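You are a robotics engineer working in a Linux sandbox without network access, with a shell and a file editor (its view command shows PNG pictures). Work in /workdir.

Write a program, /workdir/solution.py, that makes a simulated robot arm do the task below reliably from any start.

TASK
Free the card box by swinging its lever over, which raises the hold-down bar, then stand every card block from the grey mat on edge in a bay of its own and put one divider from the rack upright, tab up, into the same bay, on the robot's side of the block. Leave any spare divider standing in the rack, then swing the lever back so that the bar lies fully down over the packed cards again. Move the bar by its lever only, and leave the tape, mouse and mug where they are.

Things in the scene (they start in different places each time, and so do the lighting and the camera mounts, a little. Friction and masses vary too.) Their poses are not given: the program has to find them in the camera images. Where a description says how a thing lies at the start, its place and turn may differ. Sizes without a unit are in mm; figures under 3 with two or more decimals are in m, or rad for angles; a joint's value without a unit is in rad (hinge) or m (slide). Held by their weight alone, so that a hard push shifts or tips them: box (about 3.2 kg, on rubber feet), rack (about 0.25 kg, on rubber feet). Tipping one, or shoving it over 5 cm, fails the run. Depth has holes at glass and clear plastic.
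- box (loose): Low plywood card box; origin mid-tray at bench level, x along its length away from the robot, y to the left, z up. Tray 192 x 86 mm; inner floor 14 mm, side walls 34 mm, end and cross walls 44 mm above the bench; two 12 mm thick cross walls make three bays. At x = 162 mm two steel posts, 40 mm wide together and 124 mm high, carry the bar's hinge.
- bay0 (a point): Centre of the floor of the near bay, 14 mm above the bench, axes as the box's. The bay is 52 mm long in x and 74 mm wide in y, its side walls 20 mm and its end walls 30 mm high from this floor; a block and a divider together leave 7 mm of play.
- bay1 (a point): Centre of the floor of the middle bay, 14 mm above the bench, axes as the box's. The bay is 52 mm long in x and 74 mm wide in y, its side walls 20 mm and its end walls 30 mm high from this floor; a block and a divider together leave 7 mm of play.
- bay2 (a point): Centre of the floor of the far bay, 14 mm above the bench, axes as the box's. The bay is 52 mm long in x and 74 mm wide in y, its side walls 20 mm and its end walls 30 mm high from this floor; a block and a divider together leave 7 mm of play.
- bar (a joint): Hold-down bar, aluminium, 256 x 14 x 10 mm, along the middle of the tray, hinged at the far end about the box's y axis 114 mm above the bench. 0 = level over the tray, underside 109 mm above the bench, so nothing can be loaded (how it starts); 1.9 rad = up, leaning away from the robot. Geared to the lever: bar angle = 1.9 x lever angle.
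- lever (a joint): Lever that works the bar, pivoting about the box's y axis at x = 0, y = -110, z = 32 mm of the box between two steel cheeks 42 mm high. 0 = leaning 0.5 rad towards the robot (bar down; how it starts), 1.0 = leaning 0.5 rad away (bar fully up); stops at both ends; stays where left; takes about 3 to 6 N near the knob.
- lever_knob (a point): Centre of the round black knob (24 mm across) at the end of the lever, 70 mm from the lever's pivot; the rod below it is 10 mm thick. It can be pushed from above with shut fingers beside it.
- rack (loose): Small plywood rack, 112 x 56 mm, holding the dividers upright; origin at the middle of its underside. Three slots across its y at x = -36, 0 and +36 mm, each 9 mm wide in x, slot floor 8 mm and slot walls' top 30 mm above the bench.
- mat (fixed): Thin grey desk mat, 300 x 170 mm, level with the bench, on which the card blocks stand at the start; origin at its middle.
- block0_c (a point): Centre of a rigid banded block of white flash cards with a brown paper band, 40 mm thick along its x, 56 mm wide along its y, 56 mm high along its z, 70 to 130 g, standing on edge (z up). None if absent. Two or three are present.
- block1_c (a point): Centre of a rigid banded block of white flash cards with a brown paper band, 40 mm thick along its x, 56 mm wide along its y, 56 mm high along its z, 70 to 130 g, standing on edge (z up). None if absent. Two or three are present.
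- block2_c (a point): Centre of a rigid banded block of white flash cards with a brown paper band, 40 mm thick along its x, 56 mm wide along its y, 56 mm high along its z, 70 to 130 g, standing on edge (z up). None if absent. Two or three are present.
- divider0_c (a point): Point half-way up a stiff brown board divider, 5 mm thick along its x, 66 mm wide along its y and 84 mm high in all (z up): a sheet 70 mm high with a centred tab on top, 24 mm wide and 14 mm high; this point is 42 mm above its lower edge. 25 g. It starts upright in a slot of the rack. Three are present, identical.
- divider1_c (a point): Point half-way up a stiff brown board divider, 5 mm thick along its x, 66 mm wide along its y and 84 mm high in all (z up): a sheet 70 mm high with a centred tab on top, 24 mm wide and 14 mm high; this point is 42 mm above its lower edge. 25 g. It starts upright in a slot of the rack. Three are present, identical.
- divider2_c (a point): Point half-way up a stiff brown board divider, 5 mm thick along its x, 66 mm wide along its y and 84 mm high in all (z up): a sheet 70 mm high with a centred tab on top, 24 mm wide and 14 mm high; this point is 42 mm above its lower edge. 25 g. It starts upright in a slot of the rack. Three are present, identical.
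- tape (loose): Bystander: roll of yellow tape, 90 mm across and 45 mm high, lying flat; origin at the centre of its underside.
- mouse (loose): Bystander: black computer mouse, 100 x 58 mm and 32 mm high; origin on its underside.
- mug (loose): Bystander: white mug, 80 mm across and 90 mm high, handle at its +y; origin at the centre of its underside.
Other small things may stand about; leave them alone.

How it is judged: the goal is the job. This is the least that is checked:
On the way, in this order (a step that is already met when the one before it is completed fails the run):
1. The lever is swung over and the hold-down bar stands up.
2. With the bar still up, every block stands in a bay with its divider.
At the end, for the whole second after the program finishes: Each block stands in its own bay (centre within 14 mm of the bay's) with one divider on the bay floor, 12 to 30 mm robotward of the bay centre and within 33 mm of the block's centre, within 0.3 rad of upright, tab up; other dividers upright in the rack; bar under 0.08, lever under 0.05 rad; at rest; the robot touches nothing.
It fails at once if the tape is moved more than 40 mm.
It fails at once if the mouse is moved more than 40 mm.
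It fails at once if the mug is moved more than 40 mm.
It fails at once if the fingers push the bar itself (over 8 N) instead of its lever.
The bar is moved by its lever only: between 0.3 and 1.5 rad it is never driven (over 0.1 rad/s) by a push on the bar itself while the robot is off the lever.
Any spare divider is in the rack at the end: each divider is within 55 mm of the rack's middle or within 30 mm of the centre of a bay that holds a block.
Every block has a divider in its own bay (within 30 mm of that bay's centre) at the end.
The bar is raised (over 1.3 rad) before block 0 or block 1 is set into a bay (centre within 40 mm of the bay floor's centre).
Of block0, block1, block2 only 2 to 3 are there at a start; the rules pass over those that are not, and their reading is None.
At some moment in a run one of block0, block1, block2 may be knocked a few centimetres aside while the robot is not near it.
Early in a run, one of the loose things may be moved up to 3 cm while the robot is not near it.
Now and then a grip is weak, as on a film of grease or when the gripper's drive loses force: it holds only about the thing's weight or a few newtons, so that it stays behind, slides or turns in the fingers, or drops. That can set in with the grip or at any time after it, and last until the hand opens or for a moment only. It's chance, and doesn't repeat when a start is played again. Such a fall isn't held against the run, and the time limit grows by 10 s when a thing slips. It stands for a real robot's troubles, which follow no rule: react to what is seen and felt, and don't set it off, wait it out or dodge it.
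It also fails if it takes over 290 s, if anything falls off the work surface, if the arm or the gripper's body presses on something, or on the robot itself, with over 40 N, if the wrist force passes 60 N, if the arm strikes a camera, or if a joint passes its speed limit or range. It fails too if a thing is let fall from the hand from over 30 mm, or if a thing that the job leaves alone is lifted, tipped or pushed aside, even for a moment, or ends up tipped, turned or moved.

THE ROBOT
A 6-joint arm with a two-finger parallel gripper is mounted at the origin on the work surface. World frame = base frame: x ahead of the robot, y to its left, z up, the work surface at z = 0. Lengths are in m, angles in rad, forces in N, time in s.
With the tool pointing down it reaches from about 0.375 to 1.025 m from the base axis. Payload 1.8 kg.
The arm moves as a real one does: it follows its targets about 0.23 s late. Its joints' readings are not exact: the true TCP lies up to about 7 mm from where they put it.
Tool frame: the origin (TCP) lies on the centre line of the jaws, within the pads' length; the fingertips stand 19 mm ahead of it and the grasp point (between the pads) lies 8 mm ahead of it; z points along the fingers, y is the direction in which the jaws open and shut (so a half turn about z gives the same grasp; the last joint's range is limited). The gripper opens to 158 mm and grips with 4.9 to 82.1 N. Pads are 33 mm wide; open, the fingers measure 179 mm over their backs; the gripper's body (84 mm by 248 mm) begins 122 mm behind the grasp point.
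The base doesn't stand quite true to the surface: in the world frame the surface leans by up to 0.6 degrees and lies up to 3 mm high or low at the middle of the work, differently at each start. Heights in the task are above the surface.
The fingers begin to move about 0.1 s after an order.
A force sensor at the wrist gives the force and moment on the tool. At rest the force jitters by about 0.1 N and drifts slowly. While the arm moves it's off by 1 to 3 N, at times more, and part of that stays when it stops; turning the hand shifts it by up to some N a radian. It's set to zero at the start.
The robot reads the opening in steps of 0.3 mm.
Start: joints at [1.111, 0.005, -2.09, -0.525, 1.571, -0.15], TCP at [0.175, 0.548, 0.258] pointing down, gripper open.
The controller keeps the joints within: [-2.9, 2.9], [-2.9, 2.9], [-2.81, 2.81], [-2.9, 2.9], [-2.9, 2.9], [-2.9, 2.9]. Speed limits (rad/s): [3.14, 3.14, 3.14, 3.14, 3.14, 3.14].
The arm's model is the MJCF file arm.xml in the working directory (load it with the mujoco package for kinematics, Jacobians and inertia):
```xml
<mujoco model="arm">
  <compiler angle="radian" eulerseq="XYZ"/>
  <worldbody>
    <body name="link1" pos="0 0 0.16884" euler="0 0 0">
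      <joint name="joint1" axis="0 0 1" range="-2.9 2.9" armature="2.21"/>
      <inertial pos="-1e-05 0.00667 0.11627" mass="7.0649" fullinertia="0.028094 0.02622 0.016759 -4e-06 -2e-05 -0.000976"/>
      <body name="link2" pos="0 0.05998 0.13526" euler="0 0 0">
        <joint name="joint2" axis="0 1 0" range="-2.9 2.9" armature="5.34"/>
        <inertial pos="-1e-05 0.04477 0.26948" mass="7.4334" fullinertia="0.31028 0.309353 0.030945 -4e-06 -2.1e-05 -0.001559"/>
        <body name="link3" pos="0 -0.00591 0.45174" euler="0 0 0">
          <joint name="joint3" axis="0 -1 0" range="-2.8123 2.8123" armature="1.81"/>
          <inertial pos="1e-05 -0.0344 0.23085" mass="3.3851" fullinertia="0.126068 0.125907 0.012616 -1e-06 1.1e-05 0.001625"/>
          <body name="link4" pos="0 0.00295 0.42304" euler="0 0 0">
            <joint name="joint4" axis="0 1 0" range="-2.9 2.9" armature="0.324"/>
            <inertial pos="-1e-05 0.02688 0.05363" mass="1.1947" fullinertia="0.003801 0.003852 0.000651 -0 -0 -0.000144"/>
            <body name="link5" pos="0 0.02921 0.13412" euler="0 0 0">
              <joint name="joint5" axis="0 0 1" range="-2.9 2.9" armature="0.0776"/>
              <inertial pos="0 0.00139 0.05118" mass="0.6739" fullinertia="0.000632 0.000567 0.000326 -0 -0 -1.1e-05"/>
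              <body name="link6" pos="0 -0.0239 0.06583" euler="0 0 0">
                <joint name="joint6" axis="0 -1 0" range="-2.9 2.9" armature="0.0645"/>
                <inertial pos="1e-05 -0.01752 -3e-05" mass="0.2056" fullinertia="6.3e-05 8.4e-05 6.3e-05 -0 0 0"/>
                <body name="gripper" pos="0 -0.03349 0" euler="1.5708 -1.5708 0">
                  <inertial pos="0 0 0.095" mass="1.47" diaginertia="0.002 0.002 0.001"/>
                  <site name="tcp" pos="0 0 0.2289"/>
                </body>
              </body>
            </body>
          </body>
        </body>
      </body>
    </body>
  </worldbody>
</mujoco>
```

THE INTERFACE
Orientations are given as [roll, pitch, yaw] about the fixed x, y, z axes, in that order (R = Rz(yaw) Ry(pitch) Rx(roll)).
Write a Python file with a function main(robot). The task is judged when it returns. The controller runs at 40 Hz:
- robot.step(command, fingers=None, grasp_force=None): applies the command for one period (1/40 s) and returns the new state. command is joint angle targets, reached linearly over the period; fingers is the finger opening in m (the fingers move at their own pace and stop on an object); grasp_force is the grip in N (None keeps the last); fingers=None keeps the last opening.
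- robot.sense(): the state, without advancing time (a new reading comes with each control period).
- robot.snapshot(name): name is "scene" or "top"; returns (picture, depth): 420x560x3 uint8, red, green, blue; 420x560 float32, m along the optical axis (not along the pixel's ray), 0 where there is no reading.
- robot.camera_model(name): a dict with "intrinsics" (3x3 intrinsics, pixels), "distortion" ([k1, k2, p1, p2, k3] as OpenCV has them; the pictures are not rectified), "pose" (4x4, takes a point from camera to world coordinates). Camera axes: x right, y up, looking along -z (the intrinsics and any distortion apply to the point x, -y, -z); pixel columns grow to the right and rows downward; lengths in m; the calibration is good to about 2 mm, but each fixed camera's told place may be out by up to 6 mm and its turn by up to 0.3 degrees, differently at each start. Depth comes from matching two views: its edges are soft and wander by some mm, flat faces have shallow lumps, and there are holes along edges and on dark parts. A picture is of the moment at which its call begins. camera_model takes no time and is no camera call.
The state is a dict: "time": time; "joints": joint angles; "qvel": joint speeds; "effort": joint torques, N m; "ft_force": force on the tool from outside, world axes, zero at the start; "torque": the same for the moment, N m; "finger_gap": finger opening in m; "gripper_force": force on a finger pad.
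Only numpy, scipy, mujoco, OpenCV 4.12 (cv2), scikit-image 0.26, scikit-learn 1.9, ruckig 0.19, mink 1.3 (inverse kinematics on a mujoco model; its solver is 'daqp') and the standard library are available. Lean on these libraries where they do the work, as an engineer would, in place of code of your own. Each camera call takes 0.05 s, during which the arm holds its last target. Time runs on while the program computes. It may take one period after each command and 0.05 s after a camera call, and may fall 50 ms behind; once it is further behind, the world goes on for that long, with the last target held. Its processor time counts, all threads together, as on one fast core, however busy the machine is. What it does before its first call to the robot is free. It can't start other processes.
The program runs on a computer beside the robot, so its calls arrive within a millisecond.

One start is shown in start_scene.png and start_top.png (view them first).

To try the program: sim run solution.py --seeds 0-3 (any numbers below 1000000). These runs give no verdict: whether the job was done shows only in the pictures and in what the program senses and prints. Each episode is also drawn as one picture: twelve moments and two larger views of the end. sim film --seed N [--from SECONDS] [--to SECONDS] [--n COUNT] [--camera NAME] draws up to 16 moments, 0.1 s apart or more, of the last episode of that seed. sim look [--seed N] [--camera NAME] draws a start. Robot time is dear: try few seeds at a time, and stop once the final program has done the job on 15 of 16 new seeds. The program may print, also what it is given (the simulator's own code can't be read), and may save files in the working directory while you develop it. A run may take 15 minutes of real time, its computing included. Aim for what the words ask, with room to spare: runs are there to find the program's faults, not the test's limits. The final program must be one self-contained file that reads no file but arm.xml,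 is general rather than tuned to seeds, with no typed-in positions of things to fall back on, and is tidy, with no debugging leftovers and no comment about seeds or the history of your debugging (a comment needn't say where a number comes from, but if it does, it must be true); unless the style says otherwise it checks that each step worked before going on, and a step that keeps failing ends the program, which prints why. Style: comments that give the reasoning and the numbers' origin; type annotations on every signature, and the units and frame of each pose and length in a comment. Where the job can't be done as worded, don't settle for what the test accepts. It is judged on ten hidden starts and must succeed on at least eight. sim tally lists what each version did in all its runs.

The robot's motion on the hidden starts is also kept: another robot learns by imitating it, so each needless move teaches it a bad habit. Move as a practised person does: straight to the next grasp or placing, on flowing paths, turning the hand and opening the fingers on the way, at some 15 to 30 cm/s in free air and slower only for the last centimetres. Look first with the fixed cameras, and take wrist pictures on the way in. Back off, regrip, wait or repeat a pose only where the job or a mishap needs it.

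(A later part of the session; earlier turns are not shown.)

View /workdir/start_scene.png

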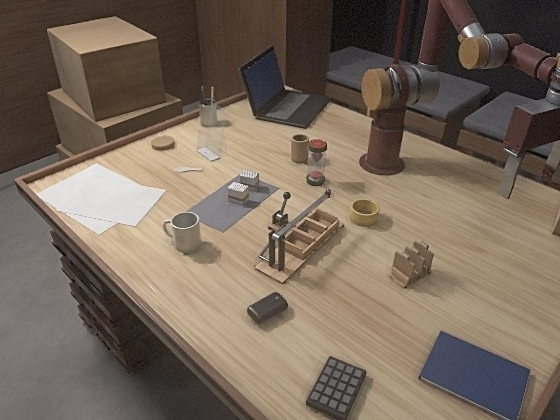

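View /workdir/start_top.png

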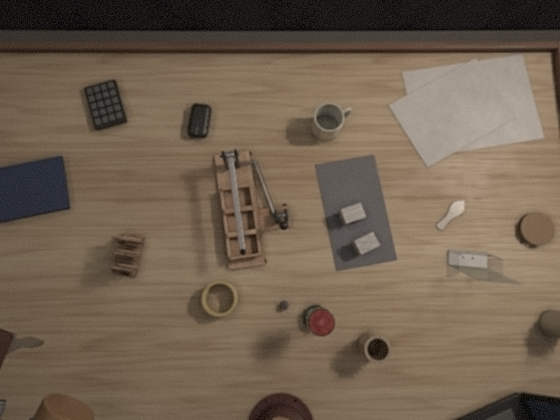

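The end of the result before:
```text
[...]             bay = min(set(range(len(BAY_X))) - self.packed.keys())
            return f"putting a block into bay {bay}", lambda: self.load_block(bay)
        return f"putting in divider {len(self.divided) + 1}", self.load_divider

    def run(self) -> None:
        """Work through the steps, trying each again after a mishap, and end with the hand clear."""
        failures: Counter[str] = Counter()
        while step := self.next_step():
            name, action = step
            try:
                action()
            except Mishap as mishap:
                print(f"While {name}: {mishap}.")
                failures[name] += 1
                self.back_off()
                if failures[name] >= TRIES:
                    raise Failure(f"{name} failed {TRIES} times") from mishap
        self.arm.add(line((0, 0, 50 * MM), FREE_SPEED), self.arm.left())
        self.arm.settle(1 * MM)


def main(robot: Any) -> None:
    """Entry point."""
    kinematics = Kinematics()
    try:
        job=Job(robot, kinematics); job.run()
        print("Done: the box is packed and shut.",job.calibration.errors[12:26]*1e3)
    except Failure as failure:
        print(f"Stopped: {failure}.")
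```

```bash
cd /workdir; python - <<'E'
import sys; sys.path.insert(0,'dev')
from ov import *
out=[]
for s in ('20','22','31'):
    d,S=loadrun(s)
    for n in ('top','scene'):
        cam=Camera(n,d['cams'][n]); rgb=[x for x in S if x[0]==n][0][2][0]; c=cam.project(np.array([.5,-.55,.05]))[0].astype(int); r=80; k=4
        im=cv2.resize(cv2.copyMakeBorder(rgb,r,r,r,r,0)[c[1]:c[1]+2*r,c[0]:c[0]+2*r,::-1],None,fx=k,fy=k,interpolation=cv2.INTER_CUBIC)
        g=lambda p:tuple(((cam.project(np.array(p))[0]-c+r+.5)*k).astype(int))
        for x in (.3,.4,.5,.6):
            for y in (-.4,-.5,-.6,-.7): cv2.circle(im,g([x,y,0]),2,(0,0,255),-1); cv2.putText(im,f'{x},{y}',g([x,y,0]),0,.35,(0,0,255))
        if n=='scene':
            for z in (.05,.1,.15,.2): cv2.circle(im,g([.5,-.6,z]),2,(255,0,0),-1)
        out.append(im)
grid(out[::2]+out[1::2],3)
E
```

View /workdir/pics/a.png

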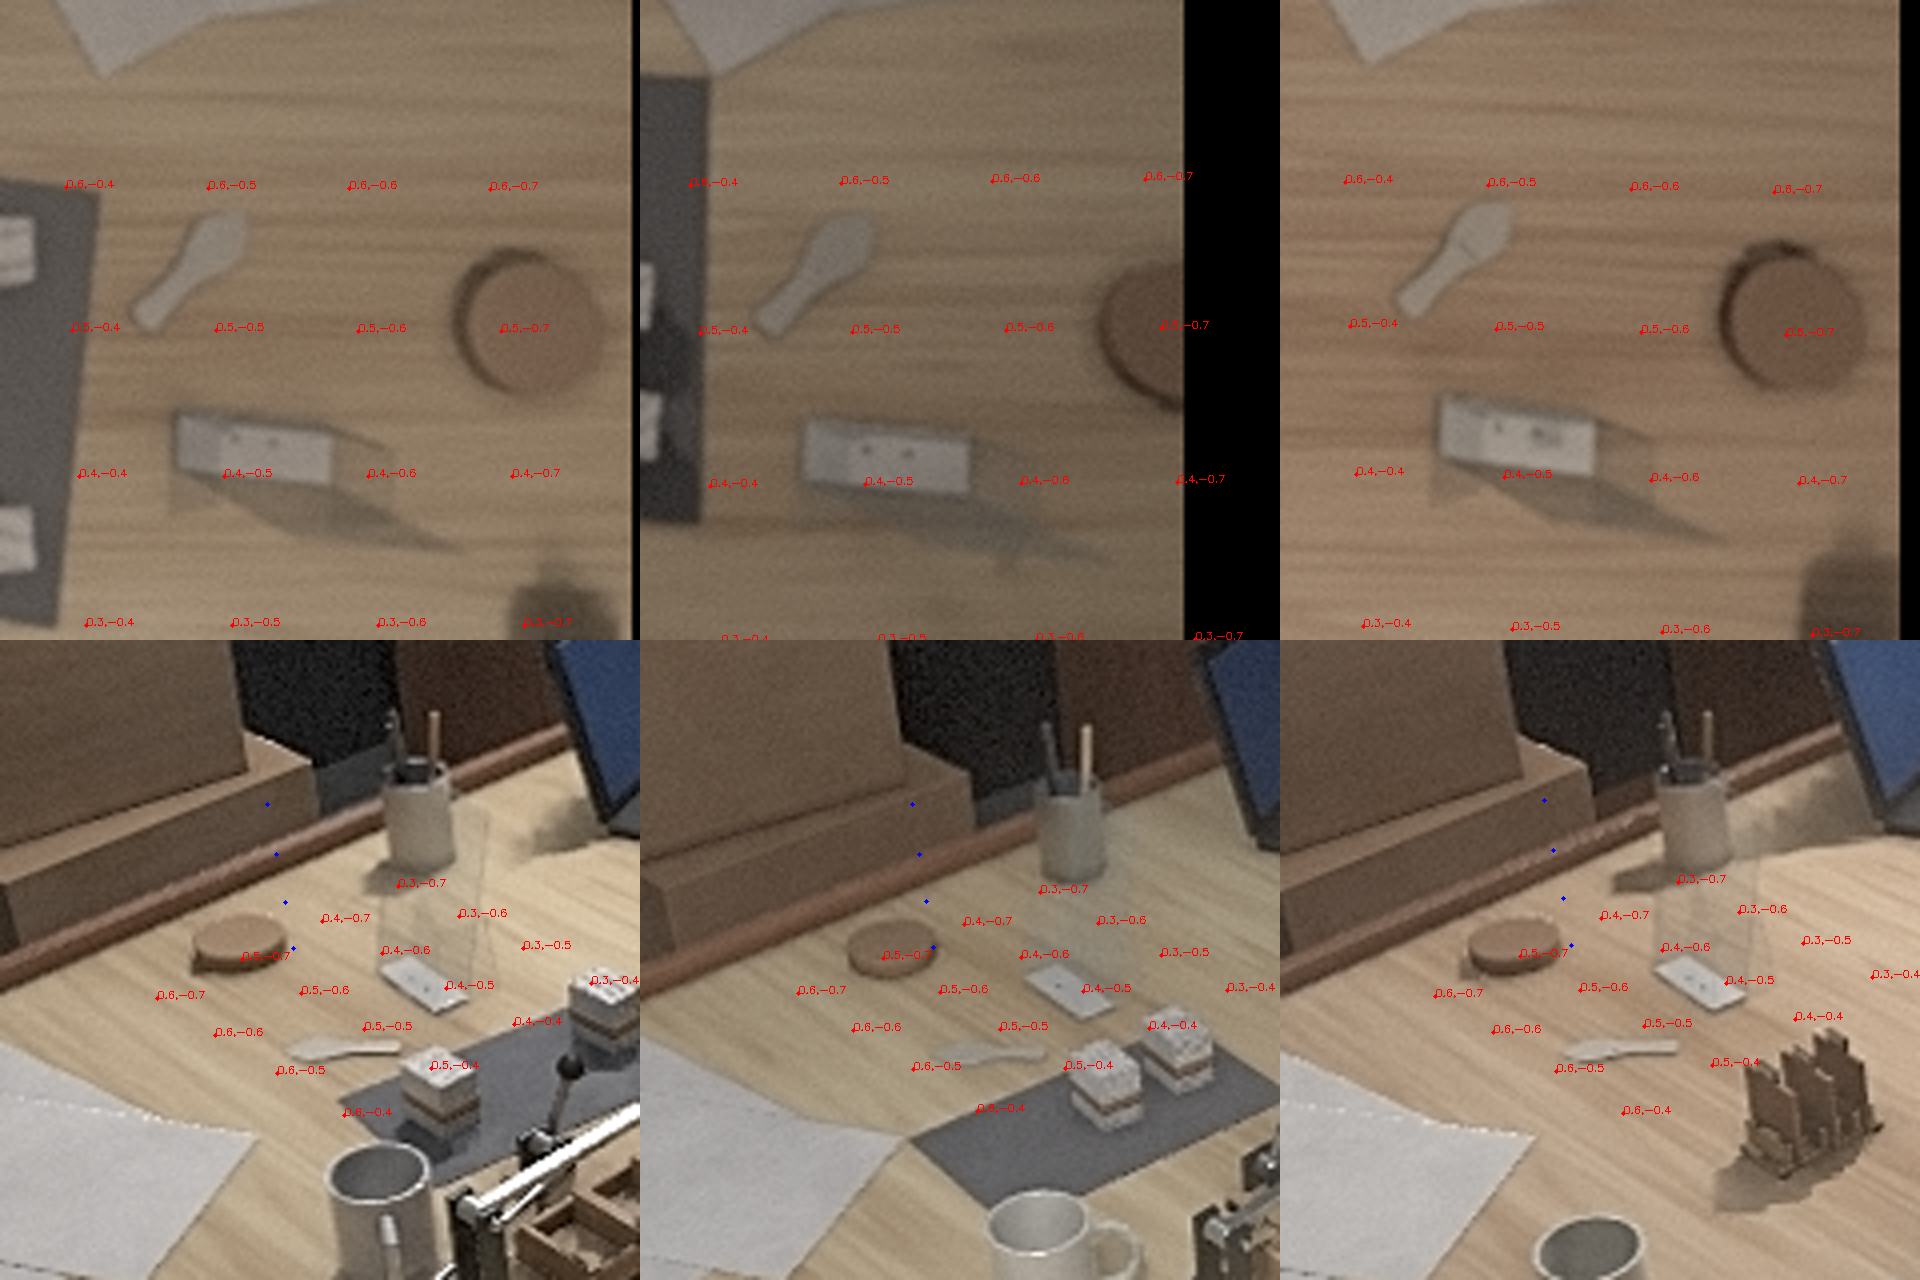

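```bash
cd /workdir/dev; python - <<'E'
from ed import F
f=F('p1')
f.rep("def apply(pose",'''def swung(turn: Sequence[float], height: float) -> Array:
    """4x4 transform that turns a thing by a rotation vector (rad) about the point at this height (m) on its z axis."""
    return rigid(turn, (0, 0, height)) @ planar(0, 0, -height)


def apply(pose''')
f.rep("DIVIDER_TOP = Shape([cuboid(-2.5, 2.5, -33, 33, 30, 70), DIVIDER.parts[1]], piece=12 * MM)  # what shows above the walls","DIVIDER_TOP = Shape([cuboid(-2.5, 2.5, -33, 33, 30, 70), DIVIDER.parts[1]], piece=12 * MM)  # above a bay's walls")
f.rep("""        found.append((planar(xs[column + radius], ys[row + radius], centre[2], yaws[k]), float(scores[k, row, column])))
""","""        pose = planar(xs[column + radius], ys[row + radius], centre[2], yaws[k])
        found.append((pose, float(scores[k, row, column])))
""")
f.rep("""            hidden = screen.blocks_sight(apply(inverse, points[:, ::2]).reshape(-1, 3), apply(inverse, camera.pose[:3, 3]))
""","""            eye = apply(inverse, camera.pose[:3, 3])
            hidden = screen.blocks_sight(apply(inverse, points[:, ::2]).reshape(-1, 3), eye)
""")
f.rep("""    support = sum(edges.support(value + (grid * reach) @ jacobian.T) for edges, (value, jacobian) in zip(edge_sets, linear))
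""","""    support = sum(edges.support(value + (grid * reach) @ jacobian.T)
                  for edges, (value, jacobian) in zip(edge_sets, linear))
""")
f.rep("""        points = points[(np.hypot(points[:, 0], points[:, 1]) < 1.0) & (points[:, 0] > 0.15) & (abs(points[:, 2]) < 30 * MM)]
""","""        x, y, z = points.T
        points = points[(np.hypot(x, y) < 1.0) & (x > 0.15) & (abs(z) < 30 * MM)]
""")
f.rep("""        self.update(lambda errors, _: edges.misfit(self.tool(view.joints, errors), self.frames(errors)[view.camera.name]))
""","""        name = view.camera.name
        self.update(lambda errors, _: edges.misfit(self.tool(view.joints, errors), self.frames(errors)[name]))
""")
f.save()

f=F('p2')
f.rep("""    return sum(edges.support(edges.offsets(pose)) for edges in edge_sets) / (sum(len(edges.points) for edges in edge_sets) + 4)
""","""    total = sum(edges.support(edges.offsets(pose)) for edges in edge_sets)
    return total / (sum(len(edges.points) for edges in edge_sets) + 4)
""")
f.rep("""        return search(views, self.shape, self.pose[:3, 3], (3 * MM,) * 2, np.array([yaw_of(self.pose)]), self.band)[0][1]
""","""        yaws = np.array([yaw_of(self.pose)])
        return search(views, self.shape, self.pose[:3, 3], (3 * MM, 3 * MM), yaws, self.band)[0][1]
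""")
f.rep("""    middle = (SLOT_WALL_TOP - SLOT_FLOOR) / 2
    return rigid((0, lean, 0), (SLOT_X[slot], 0, SLOT_FLOOR + middle)) @ planar(0, 0, -middle)
""","""    return planar(SLOT_X[slot], 0, SLOT_FLOOR) @ swung((0, lean, 0), (SLOT_WALL_TOP - SLOT_FLOOR) / 2)
""")
f.rep("""    labels = cv2.connectedComponents(cv2.morphologyEx(mask, cv2.MORPH_OPEN, np.ones((5, 5), np.uint8)))[1][known.cells(cloud)]
""","""    mask = cv2.morphologyEx(mask, cv2.MORPH_OPEN, np.ones((5, 5), np.uint8))
    labels = cv2.connectedComponents(mask)[1][known.cells(cloud)]
""")
f.between("    sheet = np.array([(0, y, z) for y in range(-28","    shifts = np.array([(0, y, z) for z","""    sheet = np.array([(0, y, z) for y in range(-28, 29, 8) for z in (35, 47, 58, 66)]
                     + [(0, y, 79) for y in (-7, 0, 7)]) * MM
    leans, rolls = ((-0.15, 0, 0.15), (0,)) if in_rack else ((-0.08, 0), (0, -0.3, 0.3, -0.6, 0.6))
    turns = [rigid((0, lean, 0)) @ swung((roll, 0, 0), 40 * MM) for lean in leans for roll in rolls]
""")
f.rep("""        behind = np.nan_to_num(view.behind(apply(seat, local).reshape(-1, len(sheet), 3)), nan=-1).reshape(exposed.shape)
""","""        behind = view.behind(apply(seat, local).reshape(-1, len(sheet), 3)).reshape(exposed.shape)
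        behind = np.nan_to_num(behind, nan=-1)  # a hole says as little as something in front
""")
f.between("    rolled = [rigid((side * roll","    found = []\n    for placings","""    rolled = [rigid((side * roll, 0, 0), (0, side * (wall_y - wall_z / np.tan(roll)), 0))
              @ planar(0, side * DIVIDER_WIDTH / 2, 0) for side in (1, -1) for roll in (0.32, 0.38, 0.46, 0.56, 0.7)]
""")
f.rep("start = seat @ pivot @ rigid((0, lean, 0)) @ np.linalg.inv(pivot) @ placing","start = seat @ swung((0, lean, 0), BAY_WALL_TOP - BAY_FLOOR) @ placing  # it may lean over the near wall")
f.rep("""    return pose if stuck > proper + 0.03 else None  # the true case was seen to lead by 0.07 or more, a false one never
""","""    return pose if stuck > proper + 0.03 else None  # a stuck one was seen to lead by 0.07 or more
""")
f.rep("def find_fallen(",'''def over_block(pose: Array, height: float = BLOCK_HEIGHT) -> Array:
    """Bench points (1 x 9 x 3, m) at a height (m) over the footprint of a block at a pose, clear of its soft edges."""
    return apply(pose, [[(x, y, height) for x in (-10 * MM, 0, 10 * MM) for y in (-18 * MM, 0, 18 * MM)]])


def find_fallen(''')
f.save()

f=F('p3')
f.between("        on_linkage = ((local","        fittings, cloud =","""        # The pictures show the linkage running from the lever's cheeks slantwise to the hinge.
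        x, y = local[:, 0], local[:, 1]
        on_linkage = (x > -0.05) & (x < 0.18) & (y < -0.05) & (y > np.maximum(-0.15, 0.4 * x - 0.16))
""")
f.between("        knob = knob_centre(self.lever) + KNOB","        bar = [","""        knob = knob_centre(self.lever) + KNOB_RADIUS * np.array(list(itertools.product((-0.8, 0, 0.8), (-0.8, 0, 0.8), [1])))
""")
f.rep("knob = knob_centre(self.lever) + KNOB_RADIUS * np.array(list(itertools.product((-0.8, 0, 0.8), (-0.8, 0, 0.8), [1])))","lid = np.array([(x, y, 1) for x in (-0.8, 0, 0.8) for y in (-0.8, 0, 0.8)])\n        knob = knob_centre(self.lever) + KNOB_RADIUS * lid")
f.between("            top = apply(pose, [[(x, y, BLOCK_HEIGHT) for x in (-0.008","            if score > 0.55 and level","""            top = over_block(pose)
            level = any(np.median(np.nan_to_num(abs(view.heights(top) - BLOCK_HEIGHT), nan=1)) < 7 * MM
                        for view in views)
""")
f.between("                inside = apply(block.pose","                if max((view.behind(inside)","                inside = over_block(block.pose, BLOCK_HEIGHT - 8 * MM)\n")
f.rep("            top = apply(pose, [[(x, y, BLOCK_HEIGHT) for x in (-0.009, 0, 0.009) for y in (-0.017, 0, 0.017)]])\n","            top = over_block(pose)\n")
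f.rep("            if (off < 0.1).all() and (abs(off) > 8 * MM).sum() > 3:","            if (off < 0.1).all() and (abs(off) > 8 * MM).sum() > 3:  # any higher, and the arm is in the way")
f.rep("""                top = apply(block.pose, [[(x, y, BLOCK_HEIGHT) for x in (-0.009, 0.009) for y in (-0.017, 0.017)]])
                if score > 0.5 and (abs(views[0].heights(top) - top[..., 2]) < 6 * MM).all():""","""                top = over_block(block.pose)
                if score > 0.4 and (abs(views[0].heights(top) - top[..., 2]) < 6 * MM).sum() >= 8:""")
f.rep("""        fingers = outline(finger_shape(opening))
        parts = [outline(HAND_BODY), fingers]
""","""        parts = [outline(HAND_BODY), outline(finger_shape(opening))]
""")
f.rep("""        arm.add(line((0, 0, climb - gently), FREE_SPEED), arm.add(line((0, 0, gently), 0.8 * NEAR_SPEED), begin) - 6)
""","""        eased = arm.add(line((0, 0, gently), 0.8 * NEAR_SPEED), begin)
        arm.add(line((0, 0, climb - gently), FREE_SPEED), eased - 6)
""")
f.rep("""        arm.run(until=24, stop=lambda: bool(np.linalg.norm(arm.plan[0, :2] - start[:2]) > 10 * MM))  # clear of the last thing
        arm.opening = opening
""","""        arm.run(until=24, stop=lambda: bool(np.linalg.norm(arm.plan[0, :2] - start[:2]) > 10 * MM))
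        arm.opening = opening  # now that the fingers are clear of the last thing
""")
f.rep("""        # The lagging arm hits a wall with up to 1 N per mm/s, unless the load gives, as a divider does.
        slow = rim + 8 * MM
""","""        slow = rim + 8 * MM
        # The lagging arm hits a wall with up to 1 N per mm/s, unless the load gives, as a divider does.
""")
f.rep("""        arm.add(line(self.place_for(seat) - self.place_for(entry), 0.02), np.argmax(arm.plan[:, 2] < goal[2] + rim - 5 * MM))
""","""        past_rim = int(np.argmax(arm.plan[:, 2] < goal[2] + rim - 5 * MM))
        arm.add(line(self.place_for(seat) - self.place_for(entry), 0.02), past_rim)
""")
f.rep("""        The rim and the lowest wall that it could land on are heights (m) above the seat's floor.
""","""        The rim and the lowest wall that it could land on are heights (m) above the seat's floor; the
        first stretch (m) of the lift is gentle. update() gets the latest pictures at each attempt.
""")
f.between("            on_side_wall = INSIDE","            arm.add(line((0, 0, max(rim - height","""            thin = load.width == DIVIDER_THICKNESS
            on_side_wall = thin and INSIDE < height < lowest_wall + 9 * MM and abs(y) > 15 * MM
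            # A load that has slid hangs lower, so it meets the floor early.
            landed = height < lowest_wall - 3 * MM and not on_side_wall
            if landed or (attempt > 1 and height < lowest_wall + 5 * MM):
                self.let_go()
                return rigid(shift=-seat[:3, :3] @ shift) @ pose  # the sidesteps only made up for an error
            # It stands on a wall: move away from where it pushed back. A divider is too thin for that
            # to tell along x; in a bay the height says whether it met the block or the end wall, and
            # at the rack both sides are tried in turn.
            if on_side_wall:
                shift[1] -= np.sign(y) * 3 * MM
            elif height < rim + 20 * MM:  # any higher there is no wall, and the wrist reading has drifted
                if load.shape is BLOCK:
                    shift[0] -= np.sign(x) * 3 * MM
                elif rim == BLOCK_HEIGHT:
                    shift[0] += 1.5 * MM if height < 40 * MM else -2 * MM
                else:
                    shift[0] = (-1) ** attempt * (1 + attempt // 2) * 2.5 * MM
""")
f.between("    def free_spot(","    def take_block(",'''    def free_spot(self, near: Array) -> Array:
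        """The pose (bench) of the blocks' first place on the mat that is nearest to a point (m) among the clearest."""
        for margin in (55 * MM, 30 * MM):  # with room for the open fingers, or at least for the block
            relief = self.relief(margin)
            spots = [spot for spot in self.spots if relief.room(spot[None, :3, 3]) > -10 * MM]
            if spots:
                return min(spots, key=lambda spot: np.linalg.norm(spot[:2, 3] - near[:2]))
        raise Failure("there is no clear spot on the mat")

''')
f.rep("""        try:
            if not self.approach(lambda: grasp.place(), grasp.opening, BLOCK_BITE + 8 * MM, update, wary=block.pose[2, 3] == 0):
""","""        on_mat = block.pose[2, 3] == 0
        try:
            if not self.approach(lambda: grasp.place(), grasp.opening, BLOCK_BITE + 8 * MM, update, wary=on_mat):
""")
f.p=f.p.replace("note_packed","on_bay_floor")
f.rep("""            self.blocks.append(Thing(BLOCK, seat, BLOCK_BAND, 0.18))
        else:
            self.packed[bay] = self.on_bay_floor(self.deliver(aim, BAY_WALL_TOP - BAY_FLOOR, SIDE_WALL_TOP - BAY_FLOOR, update=update))
""","""            self.blocks.append(Thing(BLOCK, seat, BLOCK_BAND, 0.18))
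            raise Mishap("the block was hemmed in, so it was moved to a clear spot")
        pose = self.deliver(aim, BAY_WALL_TOP - BAY_FLOOR, SIDE_WALL_TOP - BAY_FLOOR, update=update)
        self.packed[bay] = self.on_bay_floor(pose)
""")
f.rep("""        def tab(which: int) -> float:
""","""        def tab(which: int) -> float:
            # Where its top is along the rack's x (m).
""")
f.rep("""            squeeze = 36 * MM - (tab(slot) - tab(slot - 1)) if slot - 1 in self.leans else 0
            return grasp(tab(slot) + np.clip(squeeze / 2, 0, 7 * MM))""","""            narrowed = SLOT_X[2] - (tab(slot) - tab(slot - 1)) if slot - 1 in self.leans else 0
            return grasp(tab(slot) + np.clip(narrowed / 2, 0, 7 * MM))""")
f.rep("narrowed = SLOT_X[2] - (","narrowed = SLOT_PITCH - (")
f.rep("""        # The wrist and forearm hang over the bench on the hand's right, and more so near the base.
""","""        # Swing the arm about its base until neither it nor its wrist, which is offset to one side,
        # is over the spot; and stay high, since the depth misses clear things.
""")
f.rep("np.sin(bearing), 0.17,","np.sin(bearing), 0.23,")
f.rep("""        views[0].depth = np.float32(depth + (depth > 0) * self.first_top.lumps())  # they stay, and rival a flat divider
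""","""        # The depth's wide lumps are as high as a divider lying flat, but they stay where they are.
        views[0].depth = (depth + (depth > 0) * self.first_top.lumps()).astype(np.float32)
""")
f.rep("""        place = np.r_[apply(pose, (0, 0, DIVIDER_HEIGHT - 12 * MM)), yaw_of(seat) + np.pi / 2, 0]
        place[2] += FINGERTIP + 12 * MM - DIVIDER_BITE
        place[2] -= min(self.relief(0).room(apply(tool_pose(place), outline(finger_shape(opening)))) - 4 * MM, 0)
""","""        pads = apply(pose, (0, 0, DIVIDER_HEIGHT - DIVIDER_BITE / 2))
        place = np.r_[pads + (0, 0, FINGERTIP - DIVIDER_BITE / 2), yaw_of(seat) + np.pi / 2, 0]
        room = self.relief(0).room(apply(tool_pose(place), outline(finger_shape(opening))))
        place[2] += max(4 * MM - room, 0)  # the fingertips stay above the blocks
""")
f.rep("        relief, middle = self.relief(0), planar(0, 0, BLOCK_HEIGHT / 2)\n","        relief = self.relief(0)\n")
f.rep("""        for quarter, width, side, share in itertools.product(quarters, widths, (0, np.pi), (0, 0.2, 0.35, 0.48, 0.62)):
            lying = pose @ middle @ rigid((quarter * np.pi / 2, 0, 0)) @ np.linalg.inv(middle) @ planar(0, 0, 0, side)
""","""        shares = (0, 0.2, 0.35, 0.48, 0.62)  # of the thing's pitch, by which the hand tilts to take it
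        for quarter, width, side, share in itertools.product(quarters, widths, (0, np.pi), shares):
            lying = pose @ swung((quarter * np.pi / 2, 0, 0), BLOCK_HEIGHT / 2) @ planar(0, 0, 0, side)
""")
f.between("    def stand_up(","        self.fallen = [(shape, pose)]",'''    def plan_stand_up(self, shape: Shape, pose: Array) -> Rescue:
        """The roomiest way to stand up a fallen thing at a pose (bench), or else to lay it flat on the mat."""
        near, wide = self.relief(4 * MM), self.relief(15 * MM)
        spot = self.free_spot(pose[:3, 3])[:2, 3]
        if shape is BLOCK:
            thickness = BLOCK_THICKNESS
            upright = [planar(*spot, 0, yaw) for yaw in (-np.pi / 2, 0, np.pi / 2)]
        else:
            thickness = DIVIDER_THICKNESS
            upright = [self.rack.pose @ leaning(slot, 0) @ planar(0, 0, 0, yaw)
                       for slot in self.free_slots() for yaw in (0, np.pi)]
        # Lying across the arm's reach, it can be taken with the hand tilted either way.
        flat = [planar(*spot, thickness / 2, yaw) @ rigid((0, pitch, 0)) @ planar(0, 0, -35 * MM)
                for yaw, pitch in itertools.product((-np.pi / 2, np.pi / 2), repeat=2)]
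        options = []
        for place, width, lying, cost in self.fallen_grasps(shape, pose):
            room = self.arm_room(place, wide)
            for index, seat in enumerate(upright + flat if room > 8 * MM else ()):
                tool, standing = seat @ np.linalg.inv(lying) @ tool_pose(place), index < len(upright)
                end = place_of(tool)
                if abs(end[4]) > 1.35 or abs(tool[2, 1]) > 0.5:  # the hand would lie too flat, or on its side
                    continue
                if standing and near.room(apply(tool_pose(end), outline(finger_shape(width)))) < 0:
                    continue
                least = min(room, self.arm_room(end, wide), 40 * MM)  # more room than that is no better
                turning = abs(end[3] - place[3]) + abs(place[3] - self.arm.plan[-1, 3]) + abs(end[4] - place[4])
                if least > 8 * MM:
                    options.append(Rescue(standing, least - cost - 0.01 * turning, place, width, lying, seat))
        if not options:
            raise Failure("what was dropped lies where the hand cannot take it")
        return max(options, key=lambda option: (option.standing, option.merit))

    def stand_up(self, shape: Shape, pose: Array) -> None:
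        """Take a fallen thing at a pose (bench) with the hand tilted, and tilt the other way to stand it up."""
        standing, _, place, width, lying, seat = self.plan_stand_up(shape, pose)
        arm, opening = self.arm, width + 18 * MM
''')
f.rep("        self.approach(lambda: place + (0, 0, 1 * MM, 0, 0), opening, 40 * MM)\n","        # If a pad meets something early, the grip below still shows whether the thing is within reach.\n        arrived = self.approach(lambda: place + (0, 0, 1 * MM, 0, 0), opening, 40 * MM)\n")
f.between("        if shape is DIVIDER:  # its edge","        self.grip(width, 40","""        if arrived and shape is DIVIDER:  # its edge is only 5 mm high, so the pads feel for what it lies on
            arm.add(line((0, 0, -12 * MM), 0.015))
            arm.settle(0.5 * MM, stop=arm.feeler(3))
            arm.halt()
        arm.add(line((0, 0, 1 * MM), NEAR_SPEED))  # a pad that rubs on something can jam the fingers
        arm.settle(0.3 * MM)
""")
f.rep("class Job:",'''class Rescue(NamedTuple):
    """A way to pick up a fallen thing and set it down again."""
    standing: bool  # whether it ends up standing rather than flat
    merit: float  # m, the room for the arm less the costs
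    place: Array  # of the hand, to take it
    width: float  # m, between the pads
    lying: Array  # its pose (bench) as the hand regards it
    seat: Array  # its pose (bench) when set down


class Job:''')
f.rep("""        job=Job(robot, kinematics); job.run()
        print("Done: the box is packed and shut.",job.calibration.errors[12:26]*1e3)""","""        Job(robot, kinematics).run()
        print("Done: the box is packed and shut.")""")
f.rep('''    """Entry point."""
    kinematics = Kinematics()
''','''    """Do the job, and say how it ended."""
    kinematics = Kinematics()  # loaded before the first call to the robot, while time is free
''')
f.rep("self.hand_doubt = 16 * MM  # how far","self.hand_doubt = 16 * MM  # m, how far")
f.rep("BLOCK_BITE, DIVIDER_BITE = 30 * MM, 24 * MM  # of the fingertips; in a bay they clear the walls and the block","# How far the fingertips reach below a thing's top; in a bay they then clear the walls and the block.\nBLOCK_BITE, DIVIDER_BITE = 30 * MM, 24 * MM")
f.rep("# Blocks were seen to score 0.7 or more, and other things below 0.5.","# Blocks were seen to score 0.7 or more, and other things 0.5 at most.")
f.rep("a divider 6 or more","a divider mostly 6 or more")
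f.rep("VOTES = 5  # in divider_votes a hidden seat was seen to get about 0, an empty one -6 or less, a divider mostly 6 or more","# In divider_votes a hidden seat was seen to get about 0, an empty one -6 or less, a divider in clear view 6 or more.\nVOTES = 5")
f.save()
f=F('p1')
f.rep("Iterator, Sequence","Iterator, NamedTuple, Sequence")
f.rep("SLOT_X = (-36 * MM, 0.0, 36 * MM)  # slot centres along the rack","SLOT_PITCH = 36 * MM\nSLOT_X = (-SLOT_PITCH, 0.0, SLOT_PITCH)  # slot centres along the rack")
f.save()
E
cd ..; cat dev/p1.py dev/p2.py dev/p3.py > solution.py; awk 'length>120{print FILENAME": "NR": "length": "$0}' solution.py; grep -n 'print(' solution.py; python - <<'E'
import ast,re
s=open('/workdir/solution.py').read(); t=ast.parse(s)
for n in ast.walk(t):
    if isinstance(n,ast.FunctionDef):
        if n.returns is None or any(a.annotation is None and a.arg!='self' for a in n.args.args): print('annot',n.name)
names=set(re.findall(r'\b[A-Z_]{3,}\b',s))|{n.name for n in ast.walk(t) if isinstance(n,(ast.FunctionDef,ast.ClassDef))}
print([n for n in names if len(re.findall(r'\b'+n+r'\b',s))<2])
E
sed -n '/    def relief/,/    def gap_in/p' solution.py
```

```text
solution.py: 1660: 121:         """Look for the lost divider in the gaps and slots, and seat it anew if it is askew; False if it is elsewhere."""
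1840:                print(f"While {name}: {mishap}.")
1854:        print("Done: the box is packed and shut.")
1856:        print(f"Stopped: {failure}.")
['MORPH_CLOSE', 'MORPH_ELLIPSE', 'MORPH_OPEN', 'INTER_LINEAR', 'main']
    def relief(self, margin: float, without: Thing | None = None) -> Relief:
        """Everything known to stand on the bench, save one thing, widened by a margin (m)."""
        lid = np.array([(x, y, 1) for x in (-0.8, 0, 0.8) for y in (-0.8, 0, 0.8)])
        knob = knob_centre(self.lever) + KNOB_RADIUS * lid
        bar = [bar_line(BAR_UP * self.lever) + (0, y, 5 * MM) for y in (-6 * MM, 0, 6 * MM)]
        things = [(thing.shape, thing.pose) for thing in [self.box, *self.blocks] if thing is not without]
        things += [(RACK_BODY, self.rack.pose), *self.contents(), *self.fallen]
        things += [(DIVIDER, self.rack.pose @ leaning(slot, lean)) for slot, lean in self.leans.items()]
        points = np.vstack([self.clutter, apply(self.box.pose, np.vstack([self.fittings, knob, *bar]))])
        return Relief(points, things).grown(margin)

    def follow(self, thing: Thing, views: Sequence[View], screens: Sequence[Screen] = ()) -> None:
        """Update the pose of a thing that someone may have shifted by a few centimetres."""
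        rough = thing.seek(views, 40 * MM)[0]
        self.arm.tick()
        far = np.linalg.norm(apply(rough, (0.05, 0, 0)) - apply(thing.pose, (0.05, 0, 0))) > 5 * MM
        thing.measure(views, [*self.contents(), *screens], rough if far else None)
        self.arm.tick()

    def find_standing(self, views: Sequence[View], near: Array, block: Thing | None = None) -> Array | None:
        """Rough pose (bench) of a block that stands on the bench near a point (m): the given one, or an unknown one."""
        found = search(views, BLOCK, np.r_[near[:2], 0], (0.09, 0.09), np.arange(-1.5, 1.6, 0.2), BLOCK_BAND, 3)
        for pose, score in found:
            top = over_block(pose)
            level = any(np.median(np.nan_to_num(abs(view.heights(top) - BLOCK_HEIGHT), nan=1)) < 7 * MM
                        for view in views)
            if score > 0.55 and level and self.relief(3 * MM, without=block).room(top) > BLOCK_HEIGHT - 12 * MM:
                return pose
        return None

    def follow_rack(self, views: Sequence[View]) -> None:
        """Update the rack's pose, as long as it still has its first shape."""
        if len(self.leans) == len(SLOT_X) and not any(self.leans.values()):
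            self.follow(self.rack, views)

    def follow_blocks(self, views: Sequence[View]) -> None:
        """Notice if a block on the mat has been knocked aside, and find it again."""
        for block in self.blocks:
            if block.pose[2, 3] > 0 or block.score(views) > 0.6:
                continue
            # A poor score may only mean that the hand or the bar is in the way.
            self.arm.tick()
            pose = self.find_standing(views, block.pose[:3, 3], block)
            self.arm.tick()
            if pose is not None and np.linalg.norm(pose[:2, 3] - block.pose[:2, 3]) > 8 * MM:
                block.measure(views, self.screens(), pose)
            elif pose is None:
                inside = over_block(block.pose, BLOCK_HEIGHT - 8 * MM)
                if max((view.behind(inside) > 20 * MM).sum() for view in views) >= 3:
                    self.lose(block)
                    raise Mishap("a block is no longer standing where it was")

    def lose(self, block: Thing) -> None:
        """Strike a block off the books, so that it is searched for."""
        self.blocks.remove(block)
        self.lost.append((BLOCK, block.pose[:3, 3]))

    def measure_leans(self, views: Sequence[View]) -> None:
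        """Note which dividers lean in their slots: once jostled they tip by up to 0.18 rad."""
        for slot in self.leans:
            screens = [(RACK_BODY, self.rack.pose)] + [(DIVIDER, self.rack.pose @ leaning(other, lean))
                                                       for other, lean in self.leans.items() if other != slot]
            edge_sets = [Edges(view, DIVIDER, self.rack.pose @ leaning(slot, 0), screens) for view in views]
            leans = np.linspace(-0.2, 0.2, 21)
            support = np.array([mean_support(edge_sets, self.rack.pose @ leaning(slot, lean)) for lean in leans])
            self.leans[slot] = float(leans[np.argmax(support + 0.04 * (abs(leans) < 0.01))])
            self.arm.tick()

    def measure_lever(self, views: Sequence[View]) -> float:
        """The lever's angle (rad) to about 0.05, from where the depth shows the bar."""
        levers = np.linspace(0, 1, 21)
        points = apply(self.box.pose, [bar_line(BAR_UP * lever)[40:-8] for lever in levers])
        behind = np.nan_to_num(np.hstack([view.behind(points) for view in views]), nan=-1)
        votes = np.maximum(1 - abs(behind - 5 * MM) / (30 * MM), 0).sum(1) - (behind > 60 * MM).sum(1)
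        return float(levers[votes.argmax()])

    def gap_in(self, bay: int) -> Array:
```

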